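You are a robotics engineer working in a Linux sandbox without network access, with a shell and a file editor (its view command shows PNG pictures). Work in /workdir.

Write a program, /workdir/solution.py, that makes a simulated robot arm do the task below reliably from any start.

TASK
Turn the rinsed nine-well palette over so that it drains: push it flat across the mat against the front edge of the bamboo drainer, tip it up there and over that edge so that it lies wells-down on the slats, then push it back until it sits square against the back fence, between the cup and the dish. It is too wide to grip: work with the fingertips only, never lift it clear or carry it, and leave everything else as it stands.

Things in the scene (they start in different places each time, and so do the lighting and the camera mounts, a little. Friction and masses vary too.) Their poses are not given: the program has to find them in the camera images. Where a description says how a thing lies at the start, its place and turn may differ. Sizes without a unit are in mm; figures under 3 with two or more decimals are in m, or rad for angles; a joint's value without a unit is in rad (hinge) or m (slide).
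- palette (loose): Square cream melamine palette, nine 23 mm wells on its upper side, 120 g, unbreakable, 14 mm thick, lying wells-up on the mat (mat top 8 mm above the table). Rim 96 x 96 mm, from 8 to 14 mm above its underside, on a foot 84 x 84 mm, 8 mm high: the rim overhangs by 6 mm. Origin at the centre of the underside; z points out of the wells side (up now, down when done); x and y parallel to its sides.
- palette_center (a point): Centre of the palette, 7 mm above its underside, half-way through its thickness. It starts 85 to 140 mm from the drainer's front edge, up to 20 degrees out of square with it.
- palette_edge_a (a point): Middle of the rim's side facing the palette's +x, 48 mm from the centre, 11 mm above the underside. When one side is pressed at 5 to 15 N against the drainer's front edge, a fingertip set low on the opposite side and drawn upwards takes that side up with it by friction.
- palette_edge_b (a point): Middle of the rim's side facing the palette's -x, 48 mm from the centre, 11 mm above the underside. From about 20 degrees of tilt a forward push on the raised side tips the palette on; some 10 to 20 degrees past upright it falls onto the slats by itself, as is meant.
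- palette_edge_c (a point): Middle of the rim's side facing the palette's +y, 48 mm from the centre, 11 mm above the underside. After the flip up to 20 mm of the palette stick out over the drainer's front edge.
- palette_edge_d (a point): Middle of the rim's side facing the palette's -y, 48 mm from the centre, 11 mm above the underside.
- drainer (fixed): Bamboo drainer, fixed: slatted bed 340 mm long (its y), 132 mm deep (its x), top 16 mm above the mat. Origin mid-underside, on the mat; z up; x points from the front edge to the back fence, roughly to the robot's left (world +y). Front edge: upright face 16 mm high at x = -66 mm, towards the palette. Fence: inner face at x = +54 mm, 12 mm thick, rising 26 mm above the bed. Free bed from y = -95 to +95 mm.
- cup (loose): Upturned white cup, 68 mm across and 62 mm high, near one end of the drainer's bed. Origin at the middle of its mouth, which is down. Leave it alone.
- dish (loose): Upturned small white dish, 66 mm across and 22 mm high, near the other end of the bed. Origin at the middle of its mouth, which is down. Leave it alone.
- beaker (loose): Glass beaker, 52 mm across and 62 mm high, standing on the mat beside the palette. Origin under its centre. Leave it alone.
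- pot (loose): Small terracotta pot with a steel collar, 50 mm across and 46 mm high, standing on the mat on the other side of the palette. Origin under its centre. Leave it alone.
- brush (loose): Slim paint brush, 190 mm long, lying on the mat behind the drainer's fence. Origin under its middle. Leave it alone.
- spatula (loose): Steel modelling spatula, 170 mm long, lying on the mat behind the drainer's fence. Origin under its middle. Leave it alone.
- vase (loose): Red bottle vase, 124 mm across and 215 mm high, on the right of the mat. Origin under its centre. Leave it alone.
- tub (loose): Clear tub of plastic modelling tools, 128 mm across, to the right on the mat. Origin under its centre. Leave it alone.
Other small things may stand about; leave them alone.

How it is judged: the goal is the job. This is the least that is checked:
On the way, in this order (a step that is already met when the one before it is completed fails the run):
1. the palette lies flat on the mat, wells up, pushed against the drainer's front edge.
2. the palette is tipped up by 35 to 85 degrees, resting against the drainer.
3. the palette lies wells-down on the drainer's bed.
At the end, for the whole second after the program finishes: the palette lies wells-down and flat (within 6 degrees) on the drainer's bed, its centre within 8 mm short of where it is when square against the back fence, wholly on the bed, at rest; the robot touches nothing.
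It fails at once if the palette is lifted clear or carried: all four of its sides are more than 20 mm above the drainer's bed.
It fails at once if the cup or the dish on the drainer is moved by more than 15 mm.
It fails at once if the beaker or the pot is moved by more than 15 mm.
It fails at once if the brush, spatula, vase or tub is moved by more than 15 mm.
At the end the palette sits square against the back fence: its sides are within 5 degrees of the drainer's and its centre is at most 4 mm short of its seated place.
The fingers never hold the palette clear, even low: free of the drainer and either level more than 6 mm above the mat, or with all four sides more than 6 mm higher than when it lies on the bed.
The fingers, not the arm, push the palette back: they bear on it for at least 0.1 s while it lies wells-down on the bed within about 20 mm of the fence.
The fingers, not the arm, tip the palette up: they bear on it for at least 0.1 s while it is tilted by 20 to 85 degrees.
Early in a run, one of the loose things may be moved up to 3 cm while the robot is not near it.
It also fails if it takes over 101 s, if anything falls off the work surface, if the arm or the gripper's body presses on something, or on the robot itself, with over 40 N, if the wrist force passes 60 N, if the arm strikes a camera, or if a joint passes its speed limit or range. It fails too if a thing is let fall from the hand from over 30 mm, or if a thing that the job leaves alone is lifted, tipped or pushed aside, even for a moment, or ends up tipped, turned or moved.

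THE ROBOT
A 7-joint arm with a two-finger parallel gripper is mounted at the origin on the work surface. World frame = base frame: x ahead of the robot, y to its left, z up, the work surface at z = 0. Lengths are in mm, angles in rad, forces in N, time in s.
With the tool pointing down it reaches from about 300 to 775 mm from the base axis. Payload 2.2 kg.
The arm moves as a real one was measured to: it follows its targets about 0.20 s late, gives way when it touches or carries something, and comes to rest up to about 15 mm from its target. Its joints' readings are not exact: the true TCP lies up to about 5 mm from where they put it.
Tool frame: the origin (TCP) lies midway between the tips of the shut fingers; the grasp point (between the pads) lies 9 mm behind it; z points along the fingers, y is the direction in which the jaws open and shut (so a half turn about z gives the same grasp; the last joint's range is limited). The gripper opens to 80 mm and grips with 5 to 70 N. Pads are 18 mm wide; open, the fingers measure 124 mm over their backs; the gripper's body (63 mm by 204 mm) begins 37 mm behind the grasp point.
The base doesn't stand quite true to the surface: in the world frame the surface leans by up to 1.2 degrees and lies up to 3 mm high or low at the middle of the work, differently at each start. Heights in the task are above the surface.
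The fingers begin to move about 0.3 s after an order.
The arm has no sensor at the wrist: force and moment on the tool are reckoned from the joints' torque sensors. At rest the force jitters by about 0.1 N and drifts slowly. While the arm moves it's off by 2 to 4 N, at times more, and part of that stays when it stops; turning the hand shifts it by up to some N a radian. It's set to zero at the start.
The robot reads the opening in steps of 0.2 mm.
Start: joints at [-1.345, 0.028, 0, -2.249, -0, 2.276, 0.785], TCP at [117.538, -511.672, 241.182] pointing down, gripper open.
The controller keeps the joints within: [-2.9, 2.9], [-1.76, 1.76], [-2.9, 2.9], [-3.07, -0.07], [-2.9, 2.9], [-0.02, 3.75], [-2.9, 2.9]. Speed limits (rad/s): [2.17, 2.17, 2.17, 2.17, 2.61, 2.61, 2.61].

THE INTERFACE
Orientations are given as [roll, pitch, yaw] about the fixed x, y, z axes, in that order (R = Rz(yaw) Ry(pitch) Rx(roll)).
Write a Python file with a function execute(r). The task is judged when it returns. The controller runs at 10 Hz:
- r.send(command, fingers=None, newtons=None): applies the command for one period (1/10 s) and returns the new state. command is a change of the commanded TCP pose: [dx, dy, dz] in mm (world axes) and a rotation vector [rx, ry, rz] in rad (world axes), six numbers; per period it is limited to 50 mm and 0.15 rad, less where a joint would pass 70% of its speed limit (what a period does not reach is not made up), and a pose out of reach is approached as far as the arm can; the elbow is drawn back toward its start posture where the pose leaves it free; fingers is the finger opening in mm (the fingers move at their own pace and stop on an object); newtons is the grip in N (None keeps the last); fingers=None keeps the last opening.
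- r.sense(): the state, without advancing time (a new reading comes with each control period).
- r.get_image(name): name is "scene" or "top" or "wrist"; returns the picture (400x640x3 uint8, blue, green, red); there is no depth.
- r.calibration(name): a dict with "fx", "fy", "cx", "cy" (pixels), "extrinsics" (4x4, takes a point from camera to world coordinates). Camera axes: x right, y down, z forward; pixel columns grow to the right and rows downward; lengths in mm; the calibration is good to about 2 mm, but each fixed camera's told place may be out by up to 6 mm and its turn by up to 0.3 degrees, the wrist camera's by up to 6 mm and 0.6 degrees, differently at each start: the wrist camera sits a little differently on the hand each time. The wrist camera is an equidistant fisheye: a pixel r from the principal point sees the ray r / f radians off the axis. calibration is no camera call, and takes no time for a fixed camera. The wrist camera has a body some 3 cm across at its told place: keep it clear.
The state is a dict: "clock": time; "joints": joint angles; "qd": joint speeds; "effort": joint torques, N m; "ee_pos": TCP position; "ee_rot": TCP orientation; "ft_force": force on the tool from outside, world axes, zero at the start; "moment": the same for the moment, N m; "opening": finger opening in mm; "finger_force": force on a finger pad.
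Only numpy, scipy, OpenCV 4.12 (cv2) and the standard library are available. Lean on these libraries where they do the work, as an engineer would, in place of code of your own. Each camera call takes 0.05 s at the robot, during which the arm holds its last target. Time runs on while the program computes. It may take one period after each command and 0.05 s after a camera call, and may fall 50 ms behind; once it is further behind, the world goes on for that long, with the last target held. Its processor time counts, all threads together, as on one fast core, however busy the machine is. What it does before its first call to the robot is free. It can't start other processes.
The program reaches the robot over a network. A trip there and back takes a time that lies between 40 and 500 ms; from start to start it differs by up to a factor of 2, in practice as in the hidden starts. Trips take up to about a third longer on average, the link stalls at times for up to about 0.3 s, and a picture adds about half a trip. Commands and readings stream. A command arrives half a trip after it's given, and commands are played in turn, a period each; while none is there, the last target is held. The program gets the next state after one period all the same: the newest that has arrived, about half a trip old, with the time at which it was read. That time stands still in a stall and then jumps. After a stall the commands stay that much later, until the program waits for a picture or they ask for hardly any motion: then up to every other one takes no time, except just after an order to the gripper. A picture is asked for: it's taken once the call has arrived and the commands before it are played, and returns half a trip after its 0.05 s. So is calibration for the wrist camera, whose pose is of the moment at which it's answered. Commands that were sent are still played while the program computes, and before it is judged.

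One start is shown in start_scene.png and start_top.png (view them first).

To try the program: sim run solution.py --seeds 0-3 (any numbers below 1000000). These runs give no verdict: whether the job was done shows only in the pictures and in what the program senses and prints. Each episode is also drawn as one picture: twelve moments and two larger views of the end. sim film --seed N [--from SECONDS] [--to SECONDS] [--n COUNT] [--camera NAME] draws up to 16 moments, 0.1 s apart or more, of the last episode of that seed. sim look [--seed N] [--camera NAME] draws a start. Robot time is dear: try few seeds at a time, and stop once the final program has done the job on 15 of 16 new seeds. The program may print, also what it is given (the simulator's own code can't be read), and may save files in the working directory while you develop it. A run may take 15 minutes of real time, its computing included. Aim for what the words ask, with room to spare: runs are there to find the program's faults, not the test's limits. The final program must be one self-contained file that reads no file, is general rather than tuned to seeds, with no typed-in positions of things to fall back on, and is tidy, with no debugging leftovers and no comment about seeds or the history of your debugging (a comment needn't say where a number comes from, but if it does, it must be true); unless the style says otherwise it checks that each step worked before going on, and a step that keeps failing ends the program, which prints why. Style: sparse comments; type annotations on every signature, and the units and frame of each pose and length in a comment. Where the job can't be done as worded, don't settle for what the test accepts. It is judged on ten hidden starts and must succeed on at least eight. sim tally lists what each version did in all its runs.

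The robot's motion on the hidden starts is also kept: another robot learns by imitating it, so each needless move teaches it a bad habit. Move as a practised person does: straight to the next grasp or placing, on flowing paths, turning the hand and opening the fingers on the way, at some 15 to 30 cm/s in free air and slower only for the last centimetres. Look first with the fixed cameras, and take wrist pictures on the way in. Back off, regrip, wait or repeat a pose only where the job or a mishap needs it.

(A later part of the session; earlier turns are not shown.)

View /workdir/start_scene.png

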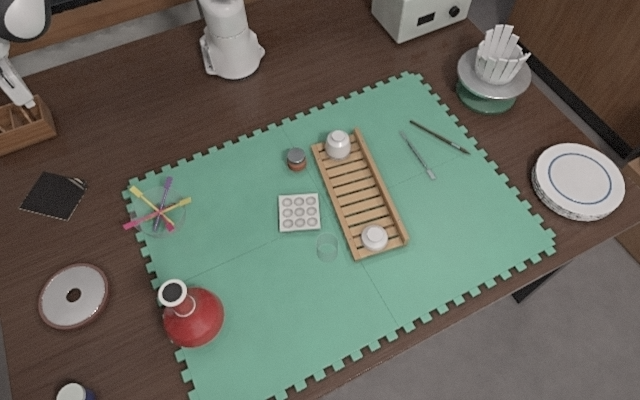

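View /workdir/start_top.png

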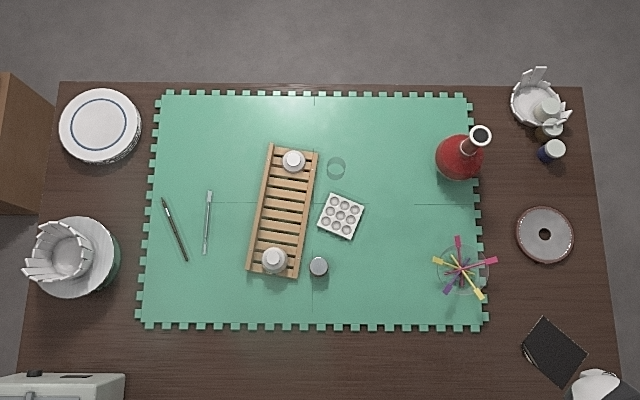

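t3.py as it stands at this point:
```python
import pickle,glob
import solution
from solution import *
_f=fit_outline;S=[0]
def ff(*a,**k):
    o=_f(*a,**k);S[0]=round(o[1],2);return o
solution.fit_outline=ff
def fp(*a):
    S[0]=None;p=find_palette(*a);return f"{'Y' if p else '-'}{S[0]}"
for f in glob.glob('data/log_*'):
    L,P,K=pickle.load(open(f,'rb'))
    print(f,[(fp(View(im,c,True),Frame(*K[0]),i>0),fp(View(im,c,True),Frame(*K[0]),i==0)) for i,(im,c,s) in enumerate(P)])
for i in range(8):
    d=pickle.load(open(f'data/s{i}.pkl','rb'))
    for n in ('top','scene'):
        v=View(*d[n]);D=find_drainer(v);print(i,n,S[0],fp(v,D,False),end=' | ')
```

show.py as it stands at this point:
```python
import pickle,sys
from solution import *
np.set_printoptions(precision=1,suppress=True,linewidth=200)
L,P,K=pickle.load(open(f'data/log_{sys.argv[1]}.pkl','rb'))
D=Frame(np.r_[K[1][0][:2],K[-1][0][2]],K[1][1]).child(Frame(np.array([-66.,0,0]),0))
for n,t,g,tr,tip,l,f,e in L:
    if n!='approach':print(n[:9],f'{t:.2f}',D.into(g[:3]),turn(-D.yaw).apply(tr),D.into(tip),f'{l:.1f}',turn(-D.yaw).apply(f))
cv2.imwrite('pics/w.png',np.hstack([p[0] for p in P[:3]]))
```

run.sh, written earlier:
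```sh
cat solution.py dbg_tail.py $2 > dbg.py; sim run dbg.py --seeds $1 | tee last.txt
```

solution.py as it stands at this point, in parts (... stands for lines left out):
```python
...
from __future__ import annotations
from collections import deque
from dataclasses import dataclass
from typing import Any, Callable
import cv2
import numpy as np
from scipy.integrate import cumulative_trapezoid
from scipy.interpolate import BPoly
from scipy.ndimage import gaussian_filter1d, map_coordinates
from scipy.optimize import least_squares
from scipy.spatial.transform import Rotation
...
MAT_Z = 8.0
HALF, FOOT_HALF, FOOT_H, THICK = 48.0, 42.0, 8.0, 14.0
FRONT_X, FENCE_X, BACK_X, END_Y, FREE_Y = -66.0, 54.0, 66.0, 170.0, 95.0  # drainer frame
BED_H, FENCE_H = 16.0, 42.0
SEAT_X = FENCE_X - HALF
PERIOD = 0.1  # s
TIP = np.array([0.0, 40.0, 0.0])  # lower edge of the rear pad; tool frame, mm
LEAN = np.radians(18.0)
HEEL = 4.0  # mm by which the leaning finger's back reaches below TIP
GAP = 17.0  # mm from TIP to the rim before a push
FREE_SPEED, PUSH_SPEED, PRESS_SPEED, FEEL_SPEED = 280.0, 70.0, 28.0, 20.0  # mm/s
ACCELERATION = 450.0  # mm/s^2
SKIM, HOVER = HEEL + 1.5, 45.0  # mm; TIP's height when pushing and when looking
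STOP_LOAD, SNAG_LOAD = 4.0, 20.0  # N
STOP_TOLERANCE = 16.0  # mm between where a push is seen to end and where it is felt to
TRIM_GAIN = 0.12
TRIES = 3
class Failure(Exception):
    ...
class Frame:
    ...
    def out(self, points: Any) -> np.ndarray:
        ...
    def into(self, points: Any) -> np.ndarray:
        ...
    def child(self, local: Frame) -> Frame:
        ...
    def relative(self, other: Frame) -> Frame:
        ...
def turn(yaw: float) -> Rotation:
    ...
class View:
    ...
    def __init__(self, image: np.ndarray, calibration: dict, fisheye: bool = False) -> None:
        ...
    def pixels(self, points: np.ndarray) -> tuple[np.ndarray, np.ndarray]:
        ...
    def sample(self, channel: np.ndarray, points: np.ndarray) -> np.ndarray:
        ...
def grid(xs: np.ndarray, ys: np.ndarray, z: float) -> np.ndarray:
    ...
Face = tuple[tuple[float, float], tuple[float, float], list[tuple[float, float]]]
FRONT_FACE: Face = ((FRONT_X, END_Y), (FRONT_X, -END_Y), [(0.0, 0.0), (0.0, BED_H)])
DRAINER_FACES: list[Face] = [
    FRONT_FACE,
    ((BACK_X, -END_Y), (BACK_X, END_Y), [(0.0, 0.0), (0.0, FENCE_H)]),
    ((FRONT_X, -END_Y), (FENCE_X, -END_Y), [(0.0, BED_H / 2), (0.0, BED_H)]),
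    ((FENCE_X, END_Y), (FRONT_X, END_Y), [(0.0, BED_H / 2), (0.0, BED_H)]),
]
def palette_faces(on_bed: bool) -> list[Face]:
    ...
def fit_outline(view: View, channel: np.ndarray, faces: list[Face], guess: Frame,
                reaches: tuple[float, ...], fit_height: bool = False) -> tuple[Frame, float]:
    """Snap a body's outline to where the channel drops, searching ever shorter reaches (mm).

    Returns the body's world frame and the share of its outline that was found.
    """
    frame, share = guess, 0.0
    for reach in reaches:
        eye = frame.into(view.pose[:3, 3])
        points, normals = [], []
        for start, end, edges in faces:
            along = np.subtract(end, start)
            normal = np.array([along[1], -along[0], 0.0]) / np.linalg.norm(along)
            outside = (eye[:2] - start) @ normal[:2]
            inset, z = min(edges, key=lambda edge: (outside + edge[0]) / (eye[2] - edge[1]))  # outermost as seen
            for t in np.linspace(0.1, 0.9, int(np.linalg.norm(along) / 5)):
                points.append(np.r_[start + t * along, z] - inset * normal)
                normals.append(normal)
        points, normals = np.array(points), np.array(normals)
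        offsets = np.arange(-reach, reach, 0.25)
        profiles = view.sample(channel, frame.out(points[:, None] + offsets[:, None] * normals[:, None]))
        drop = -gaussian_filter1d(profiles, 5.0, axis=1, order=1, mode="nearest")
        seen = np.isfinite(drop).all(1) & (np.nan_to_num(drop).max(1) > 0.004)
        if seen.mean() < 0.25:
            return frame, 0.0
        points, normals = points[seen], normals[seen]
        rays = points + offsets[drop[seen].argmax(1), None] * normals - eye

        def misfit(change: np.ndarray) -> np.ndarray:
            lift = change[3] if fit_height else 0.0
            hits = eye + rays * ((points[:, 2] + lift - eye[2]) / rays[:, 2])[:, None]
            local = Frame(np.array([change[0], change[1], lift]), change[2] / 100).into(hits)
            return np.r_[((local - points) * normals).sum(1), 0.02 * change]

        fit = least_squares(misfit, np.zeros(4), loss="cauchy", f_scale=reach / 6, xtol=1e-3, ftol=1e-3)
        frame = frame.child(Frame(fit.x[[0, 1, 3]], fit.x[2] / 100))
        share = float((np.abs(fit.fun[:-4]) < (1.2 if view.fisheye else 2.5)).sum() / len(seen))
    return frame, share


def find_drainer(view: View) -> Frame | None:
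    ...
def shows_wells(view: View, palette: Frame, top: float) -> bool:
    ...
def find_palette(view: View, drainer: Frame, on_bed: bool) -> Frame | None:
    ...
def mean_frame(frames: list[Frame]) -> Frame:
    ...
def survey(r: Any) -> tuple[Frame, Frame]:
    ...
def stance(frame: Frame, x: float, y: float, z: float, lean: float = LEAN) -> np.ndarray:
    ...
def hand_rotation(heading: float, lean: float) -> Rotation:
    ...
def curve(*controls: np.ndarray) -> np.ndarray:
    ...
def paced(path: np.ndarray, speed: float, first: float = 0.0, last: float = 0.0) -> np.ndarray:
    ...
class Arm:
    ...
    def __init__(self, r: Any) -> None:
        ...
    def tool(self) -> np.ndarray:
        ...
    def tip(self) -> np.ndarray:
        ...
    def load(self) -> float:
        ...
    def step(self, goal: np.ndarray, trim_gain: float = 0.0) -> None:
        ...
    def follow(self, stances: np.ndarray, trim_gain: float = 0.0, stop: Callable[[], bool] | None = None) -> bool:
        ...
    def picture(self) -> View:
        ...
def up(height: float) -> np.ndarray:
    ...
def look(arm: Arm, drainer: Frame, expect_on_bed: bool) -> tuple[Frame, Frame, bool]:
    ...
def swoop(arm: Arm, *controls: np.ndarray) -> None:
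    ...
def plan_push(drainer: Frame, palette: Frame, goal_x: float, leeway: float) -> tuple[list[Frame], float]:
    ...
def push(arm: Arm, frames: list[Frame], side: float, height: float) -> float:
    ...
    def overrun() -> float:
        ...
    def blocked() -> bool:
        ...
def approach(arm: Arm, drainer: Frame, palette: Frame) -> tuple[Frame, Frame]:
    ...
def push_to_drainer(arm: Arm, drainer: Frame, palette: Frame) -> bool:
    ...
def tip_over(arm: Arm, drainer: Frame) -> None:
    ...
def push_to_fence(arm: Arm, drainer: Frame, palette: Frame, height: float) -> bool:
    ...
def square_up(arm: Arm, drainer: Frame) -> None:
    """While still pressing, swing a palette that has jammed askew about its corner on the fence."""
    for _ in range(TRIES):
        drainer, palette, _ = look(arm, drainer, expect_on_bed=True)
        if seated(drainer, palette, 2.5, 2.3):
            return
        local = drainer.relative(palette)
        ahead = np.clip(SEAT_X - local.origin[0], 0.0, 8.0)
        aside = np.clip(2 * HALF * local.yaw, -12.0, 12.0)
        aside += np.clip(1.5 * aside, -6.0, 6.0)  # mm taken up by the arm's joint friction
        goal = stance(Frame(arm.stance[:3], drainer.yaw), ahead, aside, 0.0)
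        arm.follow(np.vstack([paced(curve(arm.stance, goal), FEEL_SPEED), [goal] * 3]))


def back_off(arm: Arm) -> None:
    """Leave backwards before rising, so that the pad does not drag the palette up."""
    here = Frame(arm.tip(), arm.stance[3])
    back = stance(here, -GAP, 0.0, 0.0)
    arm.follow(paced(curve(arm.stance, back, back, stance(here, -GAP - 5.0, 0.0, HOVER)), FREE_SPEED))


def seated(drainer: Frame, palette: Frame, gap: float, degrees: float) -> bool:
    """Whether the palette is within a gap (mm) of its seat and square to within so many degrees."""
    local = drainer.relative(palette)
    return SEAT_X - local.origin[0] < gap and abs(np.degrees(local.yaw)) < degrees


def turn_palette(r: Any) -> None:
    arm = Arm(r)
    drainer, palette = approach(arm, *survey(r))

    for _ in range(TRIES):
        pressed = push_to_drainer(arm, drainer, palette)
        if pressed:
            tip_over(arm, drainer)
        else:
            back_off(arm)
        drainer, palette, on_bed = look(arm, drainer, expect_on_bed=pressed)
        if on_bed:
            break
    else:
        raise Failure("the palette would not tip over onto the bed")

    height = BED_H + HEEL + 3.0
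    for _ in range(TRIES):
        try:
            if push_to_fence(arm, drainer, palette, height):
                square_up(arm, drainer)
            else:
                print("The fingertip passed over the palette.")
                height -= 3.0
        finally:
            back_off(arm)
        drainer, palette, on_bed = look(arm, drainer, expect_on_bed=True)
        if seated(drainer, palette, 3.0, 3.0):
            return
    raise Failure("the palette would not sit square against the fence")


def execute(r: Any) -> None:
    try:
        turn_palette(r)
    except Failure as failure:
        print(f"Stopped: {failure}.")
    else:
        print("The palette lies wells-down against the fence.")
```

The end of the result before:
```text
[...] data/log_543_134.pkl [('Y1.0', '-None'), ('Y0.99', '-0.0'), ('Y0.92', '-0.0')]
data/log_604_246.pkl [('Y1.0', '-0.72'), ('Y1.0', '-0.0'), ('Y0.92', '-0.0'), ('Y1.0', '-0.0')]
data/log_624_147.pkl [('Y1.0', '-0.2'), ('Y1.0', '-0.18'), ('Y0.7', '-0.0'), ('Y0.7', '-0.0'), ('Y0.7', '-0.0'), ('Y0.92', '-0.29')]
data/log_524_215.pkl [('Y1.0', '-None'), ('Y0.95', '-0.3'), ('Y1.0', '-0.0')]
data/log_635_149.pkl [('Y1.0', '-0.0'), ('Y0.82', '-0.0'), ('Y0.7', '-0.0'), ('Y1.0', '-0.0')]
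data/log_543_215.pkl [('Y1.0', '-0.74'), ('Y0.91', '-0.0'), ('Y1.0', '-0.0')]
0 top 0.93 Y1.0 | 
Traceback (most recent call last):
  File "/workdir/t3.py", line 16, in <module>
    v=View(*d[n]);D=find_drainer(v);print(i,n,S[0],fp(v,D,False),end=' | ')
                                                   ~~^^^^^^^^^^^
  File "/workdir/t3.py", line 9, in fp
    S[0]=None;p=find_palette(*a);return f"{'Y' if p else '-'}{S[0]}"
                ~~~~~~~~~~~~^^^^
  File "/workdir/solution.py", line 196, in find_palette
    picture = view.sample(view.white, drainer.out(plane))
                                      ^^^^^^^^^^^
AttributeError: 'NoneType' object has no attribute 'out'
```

```bash
cd /workdir; python3 - <<'E'
s=open('solution.py').read()
s=s.replace("> 0.004)","> faintest)").replace("< (1.2 if view.fisheye else 2.5)","< tolerance")
s=s.replace("    frame, share = guess, 0.0\n","    faintest, tolerance = (0.003, 1.2) if view.fisheye else (0.001, 2.5)  # drop per sample, mm\n    frame, share = guess, 0.0\n")
open('solution.py','w').write(s)
E
python3 t3.py
cat > fault.py <<'E'

# fault injection: first tip-up abandoned; first fence push made askew; lateral goal far off
_to=tip_over;_pp=plan_push;_n=[0,0]
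def tip_over(arm,drainer):
    _n[0]+=1
    if _n[0]>1:return _to(arm,drainer)
    st=arm.step;k=[0]
    def bad(goal,g=0.0):
        k[0]+=1;goal=goal.copy()
        w=np.interp(k[0],[3,6,20,30],[0,1,1,0]);goal[:3]+=w*turn(drainer.yaw).apply([-28,0,10]);st(goal,g)
    arm.step=bad;_to(arm,drainer);del arm.step
def plan_push(d,p,gx,lee):
    if gx<0:
        if _n[0]==0:d=d.child(Frame(np.array([0,50.,0]),0))
        return _pp(d,p,gx,lee)
    f,s=_pp(d,p,gx,lee);_n[1]+=1
    return f,s-(20 if _n[1]==1 else 0)
E
bash run.sh 8-10 fault.py
```

```text
data/log_524_184.pkl [('Y1.0', '-0.0'), ('Y0.95', '-0.0'), ('Y0.86', '-0.0'), ('Y0.86', '-0.0'), ('Y0.86', '-0.0'), ('Y1.0', '-0.0')]
data/log_614_249.pkl [('Y1.0', '-0.75'), ('Y1.0', '-0.18'), ('Y1.0', '-0.0')]
data/log_543_134.pkl [('Y1.0', '-None'), ('Y0.99', '-0.0'), ('Y0.92', '-0.0')]
data/log_604_246.pkl [('Y1.0', '-0.72'), ('Y1.0', '-0.0'), ('Y0.92', '-0.0'), ('Y1.0', '-0.0')]
data/log_624_147.pkl [('Y1.0', '-0.21'), ('Y1.0', '-0.17'), ('Y0.7', '-0.0'), ('Y0.7', '-0.0'), ('Y0.7', '-0.0'), ('Y0.92', '-0.26')]
data/log_524_215.pkl [('Y1.0', '-None'), ('Y0.96', '-0.28'), ('Y1.0', '-0.0')]
data/log_635_149.pkl [('Y1.0', '-0.0'), ('Y0.82', '-0.0'), ('Y0.71', '-0.0'), ('Y1.0', '-0.0')]
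data/log_543_215.pkl [('Y1.0', '-0.67'), ('Y0.91', '-0.0'), ('Y1.0', '-0.0')]
0 top 0.96 Y1.0 | 0 scene 0.87 Y1.0 | 1 top 0.97 Y1.0 | 1 scene 0.73 Y1.0 | 2 top 0.92 Y1.0 | 2 scene 0.89 Y0.92 | 3 top 0.71 Y1.0 | 3 scene 0.91 Y0.99 | 4 top 1.0 Y1.0 | 4 scene 0.87 Y0.78 | 5 top 0.99 Y1.0 | 5 scene 0.91 Y0.95 | 6 top 0.95 Y1.0 | 6 scene 0.86 Y0.99 | 7 top 0.89 Y1.0 | 7 scene 0.97 Y1.0 | seed 8: ran (27.9 s)
  peaks (forces smoothed over 0.04 s; joint_speed as a share of its limit): {'wrist_N': 15.63, 'joint_speed': 0.36}
  printed:
    survey D [565.2 235.2   8. ] 98.0 rel [-157.1   -6.2] -5.0
    look t=4.8 n=1 D [565.2 235.2   8. ] 98.0 rel [-151.4   -4.3] -4.9 False
    look t=12.2 n=2 D [562.9 237.7  10.9] 98.0 rel [-113.5    5.9] 5.8 False
    look t=18.9 n=3 D [562.1 243.5  10.4] 98.4 rel [-47.2   8.7] 0.5 True
    look t=21.9 n=4 D [562.2 242.4  10.4] 98.2 rel [-3.2 16.2] 13.3 True
    look t=23.6 n=5 D [562.2 242.6  10.4] 98.3 rel [-3.  16.2] 13.0 True
    look t=25.2 n=6 D [562.2 242.9  10.4] 98.3 rel [ 4.7 27. ] 1.7 True
    look t=26.5 n=7 D [562.2 242.6  10.4] 98.4 rel [ 4.9 26.9] 1.3 True
    The palette lies wells-down against the fence.
    log 565_235
seed 9: ran (29.09 s)
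  peaks (forces smoothed over 0.04 s; joint_speed as a share of its limit): {'wrist_N': 15.97, 'joint_speed': 0.39}
  printed:
    survey D [564.3 149.3   8. ] 97.6 rel [-166.    19.7] 16.9
    look t=4.6 n=1 D [564.3 149.3   8. ] 97.6 rel [-172.5   16.2] 17.2 False
    look t=12.1 n=2 D [568.2 146.6  10.8] 97.6 rel [-119.5   36.3] 4.6 False
    look t=19.5 n=3 D [568.  147.6  10.7] 97.3 rel [-50.7  31.7] 0.8 True
    look t=23.1 n=4 D [568.3 145.4  10.7] 98.0 rel [-4.1 37.7] 15.3 True
    look t=24.8 n=5 D [568.3 145.8  10.7] 98.1 rel [-2.9 41. ] 12.7 True
    look t=26.5 n=6 D [568.3 145.9  10.7] 98.1 rel [ 5.5 51.7] 0.7 True
    look t=27.7 n=7 D [568.5 144.3  10.7] 98.4 rel [ 6.8 50.1] 0.2 True
    The palette lies wells-down against the fence.
    log 564_149
seed 10: ran (27.92 s, 0.05 s of it while the program computed)
  peaks (forces smoothed over 0.04 s; joint_speed as a share of its limit): {'wrist_N': 16.07, 'joint_speed': 0.37}
  printed:
    survey D [635.6 192.6   8. ] 79.6 rel [-176.8  -18.7] 13.9
    look t=4.7 n=1 D [635.6 192.6   8. ] 79.6 rel [-175.4  -17.2] 14.4 False
    look t=12.3 n=2 D [634.2 193.6  11.5] 79.6 rel [-115.7   17. ] 8.5 False
    look t=19.1 n=3 D [635.3 199.1  11.9] 79.3 rel [-48.8  21.8] 1.5 True
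    look t=22.0 n=4 D [634.9 196.9  11.9] 80.1 rel [-0.4 26.8] 7.8 True
    look t=23.6 n=5 D [634.9 197.2  11.9] 80.3 rel [-0.4 26.8] 7.7 True
    look t=25.2 n=6 D [634.9 197.3  11.9] 80.3 rel [ 5.7 34.5] -0.2 True
    look t=26.5 n=7 D [635.  197.5  11.9] 80.9 rel [ 7.2 32.6] -0.2 True
    The palette lies wells-down against the fence.
    log 636_193
seed 8 drawn, picture: /workdir/pics/film_23_8.png
seed 9 drawn, picture: /workdir/pics/film_23_9.png
seed 10 drawn, picture: /workdir/pics/film_23_10.png
3 run
```

```bash
cd /workdir; python3 show.py 636_193 | tail -48; python3 show.py 636_193 | sed -n 12,42p
```

View /workdir/pics/film_23_9.png

```text
push 20.52 [-1.5  4.  23. ] [ 0.8 -4.4  2.5] [-29.1   7.6  25.2] 0.0 [-1.  -0.8  0.5]
push 20.60 [ 5.2  4.4 23. ] [ 0.8 -5.   2.2] [-23.8   6.9  25.7] 0.0 [-1.9  1.   0.4]
push 20.72 [12.   4.7 23. ] [ 0.8 -5.5  1.9] [-15.8   6.7  26.7] 0.4 [-2.1  0.7 -0.4]
push 20.79 [18.8  4.9 23. ] [ 0.8 -5.9  1.4] [-10.5   6.8  27. ] 0.4 [-2.6  0.1 -1.4]
push 20.91 [25.5  5.1 23. ] [ 0.9 -6.3  1. ] [-2.4  6.9 27.1] 0.5 [-2.7 -0.4 -1. ]
push 21.01 [30.3  5.1 23. ] [ 0.9 -6.7  0.5] [ 4.4  6.9 27.1] 0.7 [-2.4  0.  -0.3]
push 21.11 [33.   5.1 23.3] [ 0.9 -7.  -0. ] [11.1  6.6 27.1] 0.7 [-2.4  0.4  0.7]
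push 21.22 [35.7  5.1 23.6] [ 0.9 -7.2 -0.5] [18.2  6.3 27.1] 0.9 [-2.9  0.4  0.6]
push 21.31 [38.4  5.1 23.9] [ 0.9 -7.4 -1. ] [23.8  6.  26.9] 0.9 [-2.2 -0.3 -0.6]
push 21.42 [41.1  5.  24.2] [ 0.9 -7.5 -1.5] [26.4  5.5 26.4] 3.1 [-4.5  1.1  0.3]
push 21.51 [43.8  5.  24.5] [ 0.9 -7.5 -1.5] [26.5  5.  26.1] 3.8 [-5.6  1.4  0.6]
push 21.62 [46.5  5.  24.8] [ 0.9 -7.5 -1.5] [26.7  4.5 25.7] 4.9 [-6.4  1.9  1.8]
push 21.71 [49.2  5.  25.1] [ 0.9 -7.5 -1.5] [26.9  4.1 25.5] 6.0 [-7.9  2.2  2.3]
square_up 22.11 [49.7  6.5 25.1] [ 0.9 -7.5 -1.5] [27.2  4.  25.5] 9.1 [-11.6   3.3   3.2]
square_up 22.22 [50.4  8.4 25.1] [ 0.9 -7.5 -1.5] [27.3  4.  25.5] 9.0 [-11.6   3.3   2.9]
square_up 22.28 [51.  10.3 25.1] [ 0.9 -7.5 -1.5] [27.3  4.  25.5] 9.1 [-11.4   3.2   2.8]
square_up 22.42 [51.7 12.1 25.1] [ 0.9 -7.5 -1.5] [27.3  4.  25.5] 9.7 [-12.1   2.9   3. ]
square_up 22.49 [52.3 14.  25.1] [ 0.9 -7.5 -1.5] [27.4  4.1 25.5] 10.1 [-12.4   3.    3.3]
square_up 22.61 [53.  15.9 25.1] [ 0.9 -7.5 -1.5] [27.4  4.1 25.5] 10.8 [-13.4   2.9   3.3]
square_up 22.71 [53.6 17.8 25.1] [ 0.9 -7.5 -1.5] [27.5  4.1 25.5] 11.3 [-13.8   2.9   3.3]
square_up 22.81 [54.3 19.7 25.1] [ 0.9 -7.5 -1.5] [27.5  4.1 25.4] 11.7 [-14.2   2.7   3.9]
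square_up 22.91 [54.9 21.6 25.1] [ 0.9 -7.5 -1.5] [27.6  4.2 25.4] 12.1 [-14.4   2.3   4.7]
square_up 23.01 [55.4 23.1 25.1] [ 0.9 -7.5 -1.5] [27.6  4.2 25.4] 12.4 [-14.4   2.    5.1]
square_up 23.10 [55.4 23.1 25.1] [ 0.9 -7.5 -1.5] [27.7  4.3 25.3] 12.9 [-15.    1.6   5.5]
square_up 23.21 [55.4 23.1 25.1] [ 0.9 -7.5 -1.5] [27.7  4.4 25.3] 13.3 [-15.1   1.2   6.3]
square_up 23.30 [55.4 23.1 25.1] [ 0.9 -7.5 -1.5] [27.7  4.4 25.3] 13.6 [-15.5   0.9   6.2]
square_up 23.71 [56.  24.5 25.1] [ 0.9 -7.5 -1.5] [27.7  4.4 25.2] 13.4 [-15.5   1.    6.7]
square_up 23.81 [56.6 26.4 25.1] [ 0.9 -7.5 -1.5] [27.7  4.4 25.2] 13.4 [-15.7   1.    6.7]
square_up 23.92 [57.3 28.3 25.1] [ 0.9 -7.5 -1.5] [27.7  4.5 25.2] 13.6 [-15.6   0.3   6.4]
square_up 24.00 [57.9 30.2 25.1] [ 0.9 -7.5 -1.5] [27.8  4.6 25.2] 13.7 [-15.5   0.2   6.7]
square_up 24.11 [58.5 32.1 25.1] [ 0.9 -7.5 -1.5] [28.   5.1 25.2] 13.8 [-15.7  -0.3   6.7]
square_up 24.21 [59.2 34.  25.1] [ 0.9 -7.5 -1.5] [28.3  6.2 25.3] 13.9 [-15.5  -0.3   6.3]
square_up 24.29 [59.8 35.9 25.1] [ 0.9 -7.5 -1.5] [28.6  7.4 25.3] 13.9 [-15.9  -0.9   6.8]
square_up 24.41 [60.5 37.8 25.1] [ 0.9 -7.5 -1.5] [29.3  9.6 25.3] 14.0 [-15.4  -0.3   7.8]
square_up 24.49 [61.1 39.7 25.1] [ 0.9 -7.5 -1.5] [29.8 11.3 25.4] 14.0 [-15.4  -0.6   7.6]
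square_up 24.60 [61.6 41.1 25.1] [ 0.9 -7.5 -1.5] [30.4 13.5 25.4] 14.1 [-15.6   0.    7.5]
square_up 24.70 [61.6 41.1 25.1] [ 0.9 -7.5 -1.5] [31.  15.4 25.5] 14.1 [-15.5   0.1   8.4]
square_up 24.81 [61.6 41.1 25.1] [ 0.9 -7.5 -1.5] [31.5 17.1 25.5] 14.4 [-14.9  -0.3   7.8]
square_up 24.91 [61.6 41.1 25.1] [ 0.9 -7.5 -1.5] [31.6 17.5 25.5] 14.2 [-14.9  -1.3   7.6]
back_off 25.27 [59.7 40.1 25.1] [ 0.9 -7.5 -1.5] [31.6 17.5 25.5] 14.1 [-14.9  -1.7   7.6]
back_off 25.40 [53.8 37.1 25.2] [ 0.9 -7.5 -1.5] [31.6 17.5 25.5] 14.1 [-14.9  -1.6   7.2]
back_off 25.48 [43.9 32.1 25.4] [ 0.9 -7.5 -1.5] [31.6 17.5 25.5] 14.1 [-15.   -1.5   7.4]
back_off 25.60 [30.1 25.2 26.7] [ 0.9 -7.5 -1.5] [31.5 17.4 25.5] 12.9 [-13.9  -1.5   7.1]
back_off 25.69 [16.1 18.6 36. ] [ 0.9 -7.5 -1.5] [31.2 17.3 25.5] 8.6 [-9.3 -0.3  6.3]
back_off 25.77 [12.  17.4 50.8] [ 0.9 -7.5 -1.5] [30.9 17.1 25.6] 4.9 [-5.6  0.3  3.4]
back_off 25.90 [10.6 17.2 61.7] [ 0.9 -7.5 -1.5] [29.8 16.5 26. ] 0.0 [0.4 0.5 0.1]
back_off 26.01 [ 9.8 17.2 68.3] [ 0.9 -7.5 -1.5] [24.1 13.1 27.2] 0.0 [-0.5 -0.  -0. ]
back_off 26.11 [ 9.6 17.2 70.5] [ 0.9 -7.5 -1.5] [17.   8.8 32.5] 0.0 [-1.1 -0.2 -2.4]
swoop 1.84 [-549.8  269.1  226.2] [0. 0. 0.] [-633.9  324.3  223.6] 0.0 [-0.9  1.2  0.4]
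swoop 1.93 [-528.6  252.   225.2] [0. 0. 0.] [-613.   308.5  223.8] 0.0 [-1.   1.7 -0.4]
swoop 2.02 [-507.5  234.9  224.1] [0. 0. 0.] [-592.5  293.3  223.7] 0.0 [-0.2  2.2 -1.5]
swoop 2.13 [-486.3  217.9  222.8] [0. 0. 0.] [-568.6  275.6  223.4] 0.0 [-0.5  0.9 -0.4]
swoop 2.23 [-465.2  200.8  221.3] [0. 0. 0.] [-546.7  259.4  222.9] 0.0 [-0.6  0.6  0.1]
swoop 2.34 [-444.   183.8  219.5] [0. 0. 0.] [-523.1  241.8  222.1] 0.0 [-1.8  0.2 -0.4]
swoop 2.41 [-422.9  166.7  217.5] [0. 0. 0.] [-508.7  231.   221.6] 0.0 [-0.4 -1.  -0.9]
swoop 2.52 [-401.8  149.7  215.2] [0. 0. 0.] [-483.2  212.8  221. ] 0.0 [-1.  -0.   0.1]
swoop 2.62 [-380.8  132.7  212.5] [0. 0. 0.] [-461.1  198.5  220.8] 0.0 [-0.1 -0.1  0.8]
swoop 2.73 [-359.7  115.7  209.4] [0. 0. 0.] [-437.   184.3  219.8] 0.0 [-1.6  0.5 -0.3]
swoop 2.83 [-338.7   98.8  205.9] [0. 0. 0.] [-417.1  171.9  218.6] 0.0 [-1.5  0.8  0.8]
swoop 2.94 [-317.8   81.9  201.7] [0. 0. 0.] [-392.7  154.7  216.9] 0.0 [-1.   1.  -0.4]
swoop 3.03 [-297.    65.1  196.7] [0. 0. 0.] [-374.   140.4  215.2] 0.0 [-1.   1.3  0.1]
swoop 3.13 [-276.4   48.4  190.8] [0. 0. 0.] [-353.8  124.4  212.6] 0.0 [-1.7  0.6 -0.6]
swoop 3.23 [-255.9   32.   183.6] [0. 0. 0.] [-335.2  109.6  209.7] 0.0 [-1.6  0.5  0.3]
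swoop 3.32 [-236.    15.8  174.7] [0. 0. 0.] [-316.4   94.7  206.1] 0.0 [-1.1  0.6 -0.2]
swoop 3.43 [-216.8    0.3  163.2] [0. 0. 0.] [-292.1   75.6  200.6] 0.0 [-1.1  0.3 -0.6]
swoop 3.53 [-199.2  -13.8  148. ] [0. 0. 0.] [-271.2   59.4  194.9] 0.0 [-1.1 -0.2 -0.3]
swoop 3.63 [-185.3  -25.1  127.9] [0. 0. 0.] [-250.3   43.4  187.8] 0.0 [-1.4 -1.3  0.3]
swoop 3.73 [-177.6  -31.2  106.1] [0. 0. 0.] [-230.2   28.   179. ] 0.0 [-1.9 -1.1  0.3]
swoop 3.83 [-174.8  -33.5   86.8] [0. 0. 0.] [-213.4   14.7  168.6] 0.0 [-0.  -0.1  0.3]
swoop 3.93 [-174.   -34.1   71.3] [0. 0. 0.] [-195.5    0.5  152.4] 0.0 [-0.  -1.4  1.2]
swoop 4.03 [-173.9  -34.3   60.1] [0. 0. 0.] [-182.4   -9.9  132.8] 0.0 [-0.6 -0.5 -1. ]
swoop 4.12 [-173.9  -34.3   53.1] [0. 0. 0.] [-175.1  -16.2  112.1] 0.0 [-0.6 -0.9 -0.7]
swoop 4.23 [-173.9  -34.3   48.2] [0. 0. 0.] [-172.1  -20.2   88.4] 0.0 [ 0.4 -0.   0. ]
swoop 4.33 [-173.9  -34.3   43.3] [0. 0. 0.] [-172.1  -21.9   70.5] 0.0 [-0.4 -0.1  0.2]
swoop 4.43 [-173.9  -34.3   41.1] [0. 0. 0.] [-172.9  -23.    58.1] 0.0 [-1.9 -0.3 -1. ]
push_to_d 4.80 [-173.3  -35.9   40.1] [-0.1 -1.   0. ] [-173.1  -25.8   42.9] 0.0 [-1.5  1.4 -1.1]
push_to_d 4.80 [-171.6  -40.7   36.7] [-0.2 -2.1  0. ] [-173.1  -25.8   42.9] 0.0 [-1.5  1.4 -1.1]
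push_to_d 5.05 [-169.2  -47.3   29.3] [-0.2 -3.1  0. ] [-172.8  -26.6   42.6] 0.0 [-1.3  1.1 -1.2]
push_to_d 5.17 [-167.9  -50.8   18.1] [-0.4 -4.   0. ] [-172.9  -26.8   42.8] 0.0 [-1.4  1.3 -1. ]
```

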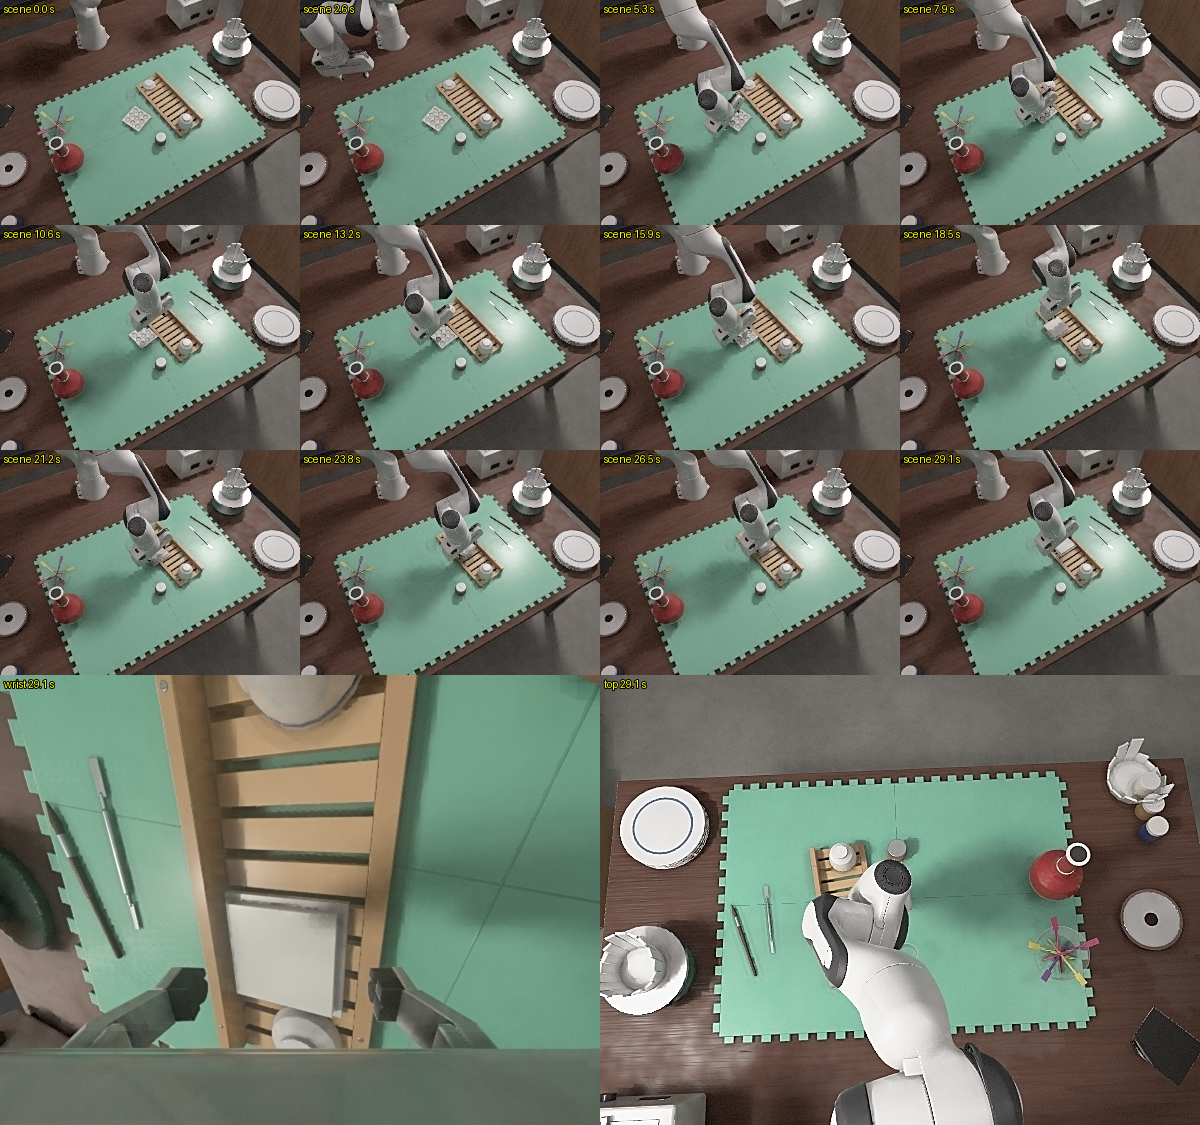

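```bash
cd /workdir; python3 - <<'E'
s=open('solution.py').read()
def rep(a,b):
    global s
    assert a in s,a
    s=s.replace(a,b)
i=s.index("        ahead = np.clip(SEAT_X");j=s.index("def back_off")
s=s[:i]+'''        here = Frame(arm.tip(), drainer.yaw)
        sense = np.sign(local.yaw) if abs(local.yaw) > np.radians(1.5) else 0.0
        enough = max(2 * HALF * abs(local.yaw) - 7.0, 1.0)  # mm; the late arm goes on for the rest
        # Joint friction takes up much of a sideways command, so slide until the fingertip has followed.
        ahead = np.clip(SEAT_X - local.origin[0], 0.0, 8.0)
        goal = stance(Frame(arm.stance[:3], drainer.yaw), ahead, 40.0 * sense, 0.0)
        arm.follow(paced(curve(arm.stance, goal), FEEL_SPEED), stop=lambda: sense * here.into(arm.tip())[1] > enough)
        arm.follow(np.array([arm.stance] * 2))


'''+s[j:]
rep("def turn_palette(r: Any) -> None:\n",'def turn_palette(r: Any) -> Frame:\n    """Do the job; returns the palette\'s last pose in the drainer frame."""\n')
rep("3.0, 3.0):\n            return\n","3.0, 3.0):\n            return drainer.relative(palette)\n")
rep("        turn_palette(r)\n","        end = turn_palette(r)\n")
rep('''print("The palette lies wells-down against the fence.")''','''print(f"The palette lies wells-down at the fence: {SEAT_X - end.origin[0]:.1f} mm short, "
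              f"{np.degrees(end.yaw):.1f} degrees askew, {end.origin[1]:.0f} mm from the bed's middle.")''')
open('solution.py','w').write(s)
E
cat > fault2.py <<'E'

_pp=plan_push;_n=[0]
def plan_push(d,p,gx,lee):
    f,s=_pp(d,p,gx,lee)
    if gx<0: return f,s
    _n[0]+=1
    return f,s+(17*np.sign(d.relative(p).origin[1]) if _n[0]==1 else 0)
E
bash run.sh 11-12 fault2.py; sed -n '205,$p' solution.py
```

```text
seed 11: ran (24.89 s)
  peaks (forces smoothed over 0.04 s; joint_speed as a share of its limit): {'wrist_N': 10.29, 'joint_speed': 0.39}
  printed:
    survey D [568.6  20.3   8. ] 76.9 rel [-197.2   21.9] -15.1
    look t=4.3 n=1 D [568.6  20.3   8. ] 76.9 rel [-193.    19.6] -14.8 False
    look t=12.9 n=2 D [572.1  24.9  14. ] 77.2 rel [-48.5   8.1] 0.1 True
    look t=16.5 n=3 D [572.3  25.6  14. ] 76.4 rel [-7.7 -1.9] -21.2 True
    look t=19.2 n=4 D [571.6  22.9  14. ] 76.4 rel [-6.9 -1.7] -21.6 True
    Stopped: the palette is not seen lying flat, on the mat or on the bed.
    log 569_20
seed 12: ran (20.47 s)
  peaks (forces smoothed over 0.04 s; joint_speed as a share of its limit): {'wrist_N': 13.78, 'joint_speed': 0.35}
  printed:
    survey D [581.3 157.3   8. ] 80.9 rel [-185.8  -13.4] -16.0
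    look t=4.5 n=1 D [581.3 157.3   8. ] 80.9 rel [-187.2  -16.8] -15.1 False
    look t=12.2 n=2 D [584.8 158.1  12.8] 81.2 rel [-48.6 -10.7] 0.7 True
    look t=15.3 n=3 D [584.6 157.3  12.8] 80.3 rel [-3.6 -3.6] 14.1 True
    look t=17.9 n=4 D [584.6 157.3  12.8] 80.4 rel [5.6 8.6] 0.8 True
    look t=19.1 n=5 D [584.6 156.9  12.8] 81.0 rel [6.8 8. ] 0.3 True
    The palette lies wells-down at the fence: -0.8 mm short, 0.3 degrees askew, 8 mm from the bed's middle.
    log 581_157
seed 11 drawn, picture: /workdir/pics/film_25_11.png
seed 12 drawn, picture: /workdir/pics/film_25_12.png
2 run
            best, guess = score, Frame(plane[row + span, col + span] * [1, 1, 0], float(yaw))
    if guess is None:
        return None
    frame, share = fit_outline(view, view.white, palette_faces(on_bed), drainer.child(guess), (15.0, 6.0, 4.0),
                               fit_height=view.fisheye)
    if share < 0.5 or abs(frame.origin[2] - drainer.origin[2]) > 25.0:
        return None
    if view.fisheye and shows_wells(view, frame, top) == on_bed:
        return None
    return frame


def mean_frame(frames: list[Frame]) -> Frame:
    return Frame(np.mean([f.origin for f in frames], 0), float(np.mean([f.yaw for f in frames])))


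def survey(r: Any) -> tuple[Frame, Frame]:
    """World frames of the drainer and the palette, from the fixed cameras."""
    for _ in range(TRIES):
        drainers, palettes = [], []
        for name in ("scene", "top"):
            view = View(r.get_image(name), r.calibration(name))
            if drainer := find_drainer(view):
                drainers.append(drainer)
                if palette := find_palette(view, drainer, on_bed=False):
                    palettes.append(drainer.relative(palette))
        if palettes:
            drainer = mean_frame(drainers)
            return drainer, drainer.child(palettes[-1])
    raise Failure("the fixed cameras do not show the drainer with the palette in front of it")


# A stance is [x, y, z, heading, lean]: TIP in the world (mm), world yaw of the push and backward lean (rad).
def stance(frame: Frame, x: float, y: float, z: float, lean: float = LEAN) -> np.ndarray:
    """The stance that pushes along a frame's x axis from a point in that frame, mm."""
    return np.array([*frame.out([x, y, z]), frame.yaw, lean])


def hand_rotation(heading: float, lean: float) -> Rotation:
    """Tool-to-world rotation for a stance's angles, rad."""
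    return Rotation.from_euler("xyz", [np.pi + lean, 0.0, heading - np.pi / 2])


def curve(*controls: np.ndarray) -> np.ndarray:
    """Stances along the Bezier curve with these control stances."""
    return BPoly(np.array(controls)[:, None], [0, 1])(np.linspace(0, 1, 200))


def paced(path: np.ndarray, speed: float, first: float = 0.0, last: float = 0.0) -> np.ndarray:
    """One row per period along a path of stances, given its top, first and last speed, mm/s."""
    length = np.r_[0, np.cumsum(np.linalg.norm(np.diff(path[:, :3], axis=0), axis=1))]
    marks = np.linspace(0, length[-1], 500)
    squares = np.minimum(first**2 + 2 * ACCELERATION * marks, last**2 + 2 * ACCELERATION * marks[::-1])
    speeds = np.minimum(speed, np.sqrt(squares))
    times = np.r_[0, np.cumsum(2 * np.diff(marks) / (speeds[1:] + speeds[:-1]))]
    ticks = np.linspace(0, times[-1], int(np.ceil(times[-1] / PERIOD)) + 1)[1:]
    return np.column_stack([np.interp(np.interp(ticks, times, marks), length, column) for column in path.T])


class Arm:
    """Streams stances to the robot and trims away the arm's steady offset from its path."""

    def __init__(self, r: Any) -> None:
        self.r = r
        self.lens = r.calibration("wrist")
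        self.state = r.sense()
        self.mount = np.linalg.inv(self.tool()) @ self.lens["extrinsics"]  # camera to tool, mm
        self.sent_position = self.tool()[:3, 3]  # commanded TCP; world, mm
        self.sent_rotation = Rotation.from_matrix(self.tool()[:3, :3])
        self.stance = np.array([*self.tip(), self.state["ee_rot"][2] + np.pi / 2, 0.0])
        self.trail = deque([self.tip()] * 8, maxlen=8)  # latest wanted TIP positions; world, mm
        self.trim = np.zeros(3)  # world, mm

    def tool(self) -> np.ndarray:
        """Measured tool-to-world transform, mm."""
        pose = np.eye(4)
        pose[:3, :3] = Rotation.from_euler("xyz", self.state["ee_rot"]).as_matrix()
        pose[:3, 3] = self.state["ee_pos"]
        return pose

    def tip(self) -> np.ndarray:
        """Measured TIP; world, mm."""
        return self.tool()[:3] @ np.r_[TIP, 1.0]

    def load(self) -> float:
        """Force on the working finger, N; with one finger loaded the robot reports half of it."""
        return 2.0 * self.state["finger_force"]

    def step(self, goal: np.ndarray, trim_gain: float = 0.0) -> None:
        """Command a stance for one period."""
        if self.load() < 2.5:
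            # The arm runs late, so its offset is taken from the nearest point of the recent path.
            trail = np.array(self.trail)[:-1]
            offsets = np.linspace(trail[:-1], trail[1:], 20).reshape(-1, 3) - self.tip()
            offset = offsets[np.linalg.norm(offsets, axis=1).argmin()]
            self.trim = np.clip(self.trim + trim_gain * offset, -15.0, 15.0)
        rotation = hand_rotation(*goal[3:5])
        position = goal[:3] + self.trim - rotation.apply(TIP)
        change = np.r_[position - self.sent_position, (rotation * self.sent_rotation.inv()).as_rotvec()]
        self.state = self.r.send(change)
        self.sent_position, self.sent_rotation, self.stance = position, rotation, goal[:5]
        self.trail.append(goal[:3])

    def follow(self, stances: np.ndarray, trim_gain: float = 0.0, stop: Callable[[], bool] | None = None) -> bool:
        """Play one stance per period; True if the stop condition ended the move."""
        for goal in stances:
            self.step(goal, trim_gain)
            if stop and stop():
                return True
        return False

    def picture(self) -> View:
        image = self.r.get_image("wrist")
        self.state = self.r.sense()
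        return View(image, {**self.lens, "extrinsics": self.tool() @ self.mount}, fisheye=True)


def up(height: float) -> np.ndarray:
    """Change of stance that raises it by a height, mm."""
    return np.array([0.0, 0.0, height, 0.0, 0.0])


def look(arm: Arm, drainer: Frame, expect_on_bed: bool) -> tuple[Frame, Frame, bool]:
    """World frames of drainer and palette from the wrist camera, and whether the palette is on the bed."""
    for _ in range(TRIES):
        view = arm.picture()
        for on_bed in (expect_on_bed, not expect_on_bed):
            if not (palette := find_palette(view, drainer, on_bed)):
                continue
            seen = Frame(np.r_[drainer.origin[:2], palette.origin[2]], drainer.yaw)
            if on_bed:
                seen, _ = fit_outline(view, view.wood, [FRONT_FACE], seen, (18.0, 5.0))
            seen.origin[2] = palette.origin[2] = drainer.origin[2]
            return seen, palette, on_bed
    raise Failure("the palette is not seen lying flat, on the mat or on the bed")


def swoop(arm: Arm, *controls: np.ndarray) -> None:
    """Curve past these control stances to the last, ending slowly and straight down for a steady picture."""
    *via, hover = controls
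    above, sink = hover + up(12.0), 50.0  # mm/s
    arm.follow(paced(curve(arm.stance, *via, above), FREE_SPEED, last=sink))
    arm.follow(paced(curve(above, hover), sink, first=sink))


def plan_push(drainer: Frame, palette: Frame, goal_x: float, leeway: float) -> tuple[list[Frame], float]:
    """World frames through which the palette arrives square at goal_x (drainer frame, mm).

    Also returns where to push it (palette y, mm): off centre, to steer it to within leeway (mm) of the bed's middle.
    """
    axle = 37.0  # mm ahead of its centre, the point about which the pushed palette swings
    start = drainer.relative(palette)
    x, y, _ = start.origin
    travel = max(goal_x - x, 3.0)
    done = np.linspace(0, travel, 60)
    yaws = start.yaw * np.clip(1 - done / min(0.95 * travel, 65.0), 0, 1) ** 1.3
    ys = y + axle * (np.sin(start.yaw) - np.sin(yaws)) + cumulative_trapezoid(np.tan(yaws), done, initial=0)
    # Steer gently, unless the palette would end up near the cup or the dish.
    drift = max((np.clip((np.clip(ys[-1], -bound, bound) - ys[-1]) / max(travel, 30.0), -slope, slope)
                 for bound, slope in ((leeway, 0.22), (FREE_Y - HALF - 18.0, 0.5))), key=abs)
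    frames = [Frame(np.array([x + d, side + drift * d, 0.0]), yaw) for d, side, yaw in zip(done, ys, yaws)]
    return [drainer.child(frame) for frame in frames], float(-HALF * drift)


def push(arm: Arm, frames: list[Frame], side: float, height: float) -> float:
    """Push the palette through its world frames, TIP at (y, z) = (side, height) mm in them, up to a stop.

    Returns how far beyond the last frame it stopped, mm.
    """
    path = np.array([arm.stance] + [stance(frame, -HALF, side, height) for frame in frames])
    # Pressing makes the soft arm bear down too, so the target rises a little beyond the end.
    beyond = np.array([path[-1], stance(frames[-1], -HALF + 45.0, side, height + 5.0)])
    stances = np.vstack([paced(path, PUSH_SPEED, FEEL_SPEED, PRESS_SPEED), paced(beyond, PRESS_SPEED, PRESS_SPEED)])
    loads: deque[float] = deque([0.0], maxlen=2)

    def overrun() -> float:
        return float(frames[-1].into(arm.tip())[0] + HALF)

    def blocked() -> bool:
        loads.append(arm.load())
        return min(loads) > (STOP_LOAD if overrun() > -STOP_TOLERANCE else SNAG_LOAD)

    return overrun() if arm.follow(stances, TRIM_GAIN, blocked) else np.inf


def approach(arm: Arm, drainer: Frame, palette: Frame) -> tuple[Frame, Frame]:
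    """Swing in, high over the tub, to hover behind the palette; returns both world frames as seen from there."""
    hover = stance(palette, -HALF - GAP, 0.0, HOVER)
    swoop(arm, hover + up(190.0), hover + up(110.0), hover)
    _, close, _ = look(arm, drainer, expect_on_bed=False)
    shift = drainer.into(close.origin) - drainer.into(palette.origin)
    if np.linalg.norm(shift) < 12.0:  # the cameras disagree, rather than the palette having moved
        drainer = drainer.child(Frame(shift * [0.5, 1.0, 0.0], 0.0))
    return drainer, close


def push_to_drainer(arm: Arm, drainer: Frame, palette: Frame) -> bool:
    """Feel for the mat behind the palette, which sets the height of both frames, and push it to the front edge."""
    frames, side = plan_push(drainer, palette, FRONT_X - HALF, 12.0)
    low = stance(palette, -HALF - GAP, side, HEEL + 6.0)
    descent = np.vstack([paced(curve(arm.stance, low + up(25.0), low + up(15.0), low), FREE_SPEED, last=FEEL_SPEED),
                         paced(curve(low, low + up(-30.0)), FEEL_SPEED, FEEL_SPEED)])
    touched = arm.follow(descent, TRIM_GAIN, lambda: arm.load() > 0.5)
    mat_z = arm.tip()[2] - HEEL
    if not touched or abs(mat_z - MAT_Z) > 11.0:
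        print("The fingertip did not find the mat behind the palette.")
        return False
    for frame in (drainer, palette, *frames):
        frame.origin[2] = mat_z
    arm.stance = stance(palette, -HALF - GAP, side, SKIM)
    if abs(push(arm, frames, side, SKIM)) > STOP_TOLERANCE:
        print("The palette did not stop at the drainer's front edge.")
        return False
    return True


def tip_over(arm: Arm, drainer: Frame) -> None:
    """Draw the pressed side up and over, bearing towards the pivot so that the tip stays under the rim."""
    x, y, _ = drainer.into(arm.tip())
    edge = drainer.child(Frame(np.array([x + 2 * HALF - 1.0, drainer.into(arm.stance[:3])[1], 0.0]), 0.0))
    rows = []
    for degrees in np.arange(0.0, 117.0):
        cos, sin = np.cos(np.radians(degrees)), np.sin(np.radians(degrees))
        reach = np.interp(degrees, [20, 55], [2 * HALF - 1.0, HALF + FOOT_HALF])
        depth = np.interp(degrees, [40, 75], [THICK - SKIM, THICK - FOOT_H])
        if degrees <= 90:  # the leading rim slides down the drainer's face
            pivot_z = max(THICK * cos - (HALF - FOOT_HALF) * sin, (THICK - FOOT_H) * cos)
        else:  # the wells side rolls over its top edge
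            pivot_z, reach = BED_H, reach - BED_H
        lean = np.interp(degrees, [55, 110], [LEAN, LEAN / 3])
        goal = stance(edge, -reach * cos - depth * sin, 0.0, pivot_z + reach * sin - depth * cos, lean)
        # The arm is stiffer downwards than sideways, and the last degrees let the palette go.
        easing = np.interp(degrees, [0, 25, 60, 95, 116], [1.0, 0.7, 0.45, 0.35, 0.0])
        inward = easing * turn(edge.yaw).apply([cos, 0.0, -sin])
        rows.append([*goal, *inward, np.interp(degrees, [15, 50, 115], [9.0, 7.0, 4.0])])
    squeeze = float(edge.into(arm.stance[:3])[0] + 2 * HALF - 1.0)  # mm by which the target lies inside the arc
    for row in paced(np.array(rows), PUSH_SPEED):
        squeeze = np.clip(squeeze + 0.2 * (row[8] - arm.load()), -5.0, 22.0)
        arm.step(row[:5] + np.r_[squeeze * row[5:8], 0.0, 0.0])
    hover = stance(edge, -BED_H - GAP - 3.0, 0.0, BED_H + HOVER)
    release = stance(Frame(arm.stance[:3], edge.yaw), 6.0, 0.0, 28.0, arm.stance[4])
    swoop(arm, release, hover + up(60.0), hover)


def push_to_fence(arm: Arm, drainer: Frame, palette: Frame, height: float) -> bool:
    """Drop in behind the overturned palette, TIP at a height (mm) above the mat, and slide it up to a stop."""
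    frames, side = plan_push(drainer, palette, SEAT_X, 25.0)
    behind = stance(palette, -HALF - GAP, side, height)
    near = stance(palette, -HALF - GAP / 2, side, height)
    arm.follow(paced(curve(arm.stance, behind + up(10.0), behind, near), PUSH_SPEED, last=FEEL_SPEED), TRIM_GAIN)
    return bool(np.isfinite(push(arm, frames, side, height)))


def square_up(arm: Arm, drainer: Frame) -> None:
    """While still pressing, swing a palette that has jammed askew about its corner on the fence."""
    for _ in range(TRIES):
        drainer, palette, _ = look(arm, drainer, expect_on_bed=True)
        if seated(drainer, palette, 2.5, 2.3):
            return
        local = drainer.relative(palette)
        here = Frame(arm.tip(), drainer.yaw)
        sense = np.sign(local.yaw) if abs(local.yaw) > np.radians(1.5) else 0.0
        enough = max(2 * HALF * abs(local.yaw) - 7.0, 1.0)  # mm; the late arm goes on for the rest
        # Joint friction takes up much of a sideways command, so slide until the fingertip has followed.
        ahead = np.clip(SEAT_X - local.origin[0], 0.0, 8.0)
        goal = stance(Frame(arm.stance[:3], drainer.yaw), ahead, 40.0 * sense, 0.0)
        arm.follow(paced(curve(arm.stance, goal), FEEL_SPEED), stop=lambda: sense * here.into(arm.tip())[1] > enough)
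        arm.follow(np.array([arm.stance] * 2))


def back_off(arm: Arm) -> None:
    """Leave backwards before rising, so that the pad does not drag the palette up."""
    here = Frame(arm.tip(), arm.stance[3])
    back = stance(here, -GAP, 0.0, 0.0)
    arm.follow(paced(curve(arm.stance, back, back, stance(here, -GAP - 5.0, 0.0, HOVER)), FREE_SPEED))


def seated(drainer: Frame, palette: Frame, gap: float, degrees: float) -> bool:
    """Whether the palette is within a gap (mm) of its seat and square to within so many degrees."""
    local = drainer.relative(palette)
    return SEAT_X - local.origin[0] < gap and abs(np.degrees(local.yaw)) < degrees


def turn_palette(r: Any) -> Frame:
    """Do the job; returns the palette's last pose in the drainer frame."""
    arm = Arm(r)
    drainer, palette = approach(arm, *survey(r))

    for _ in range(TRIES):
        pressed = push_to_drainer(arm, drainer, palette)
        if pressed:
            tip_over(arm, drainer)
        else:
            back_off(arm)
        drainer, palette, on_bed = look(arm, drainer, expect_on_bed=pressed)
        if on_bed:
            break
    else:
        raise Failure("the palette would not tip over onto the bed")

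    height = BED_H + HEEL + 3.0
    for _ in range(TRIES):
        try:
            if push_to_fence(arm, drainer, palette, height):
                square_up(arm, drainer)
            else:
                print("The fingertip passed over the palette.")
                height -= 3.0
        finally:
            back_off(arm)
        drainer, palette, on_bed = look(arm, drainer, expect_on_bed=True)
        if seated(drainer, palette, 3.0, 3.0):
            return drainer.relative(palette)
    raise Failure("the palette would not sit square against the fence")


def execute(r: Any) -> None:
    try:
        end = turn_palette(r)
    except Failure as failure:
        print(f"Stopped: {failure}.")
    else:
        print(f"The palette lies wells-down at the fence: {SEAT_X - end.origin[0]:.1f} mm short, "
              f"{np.degrees(end.yaw):.1f} degrees askew, {end.origin[1]:.0f} mm from the bed's middle.")
```

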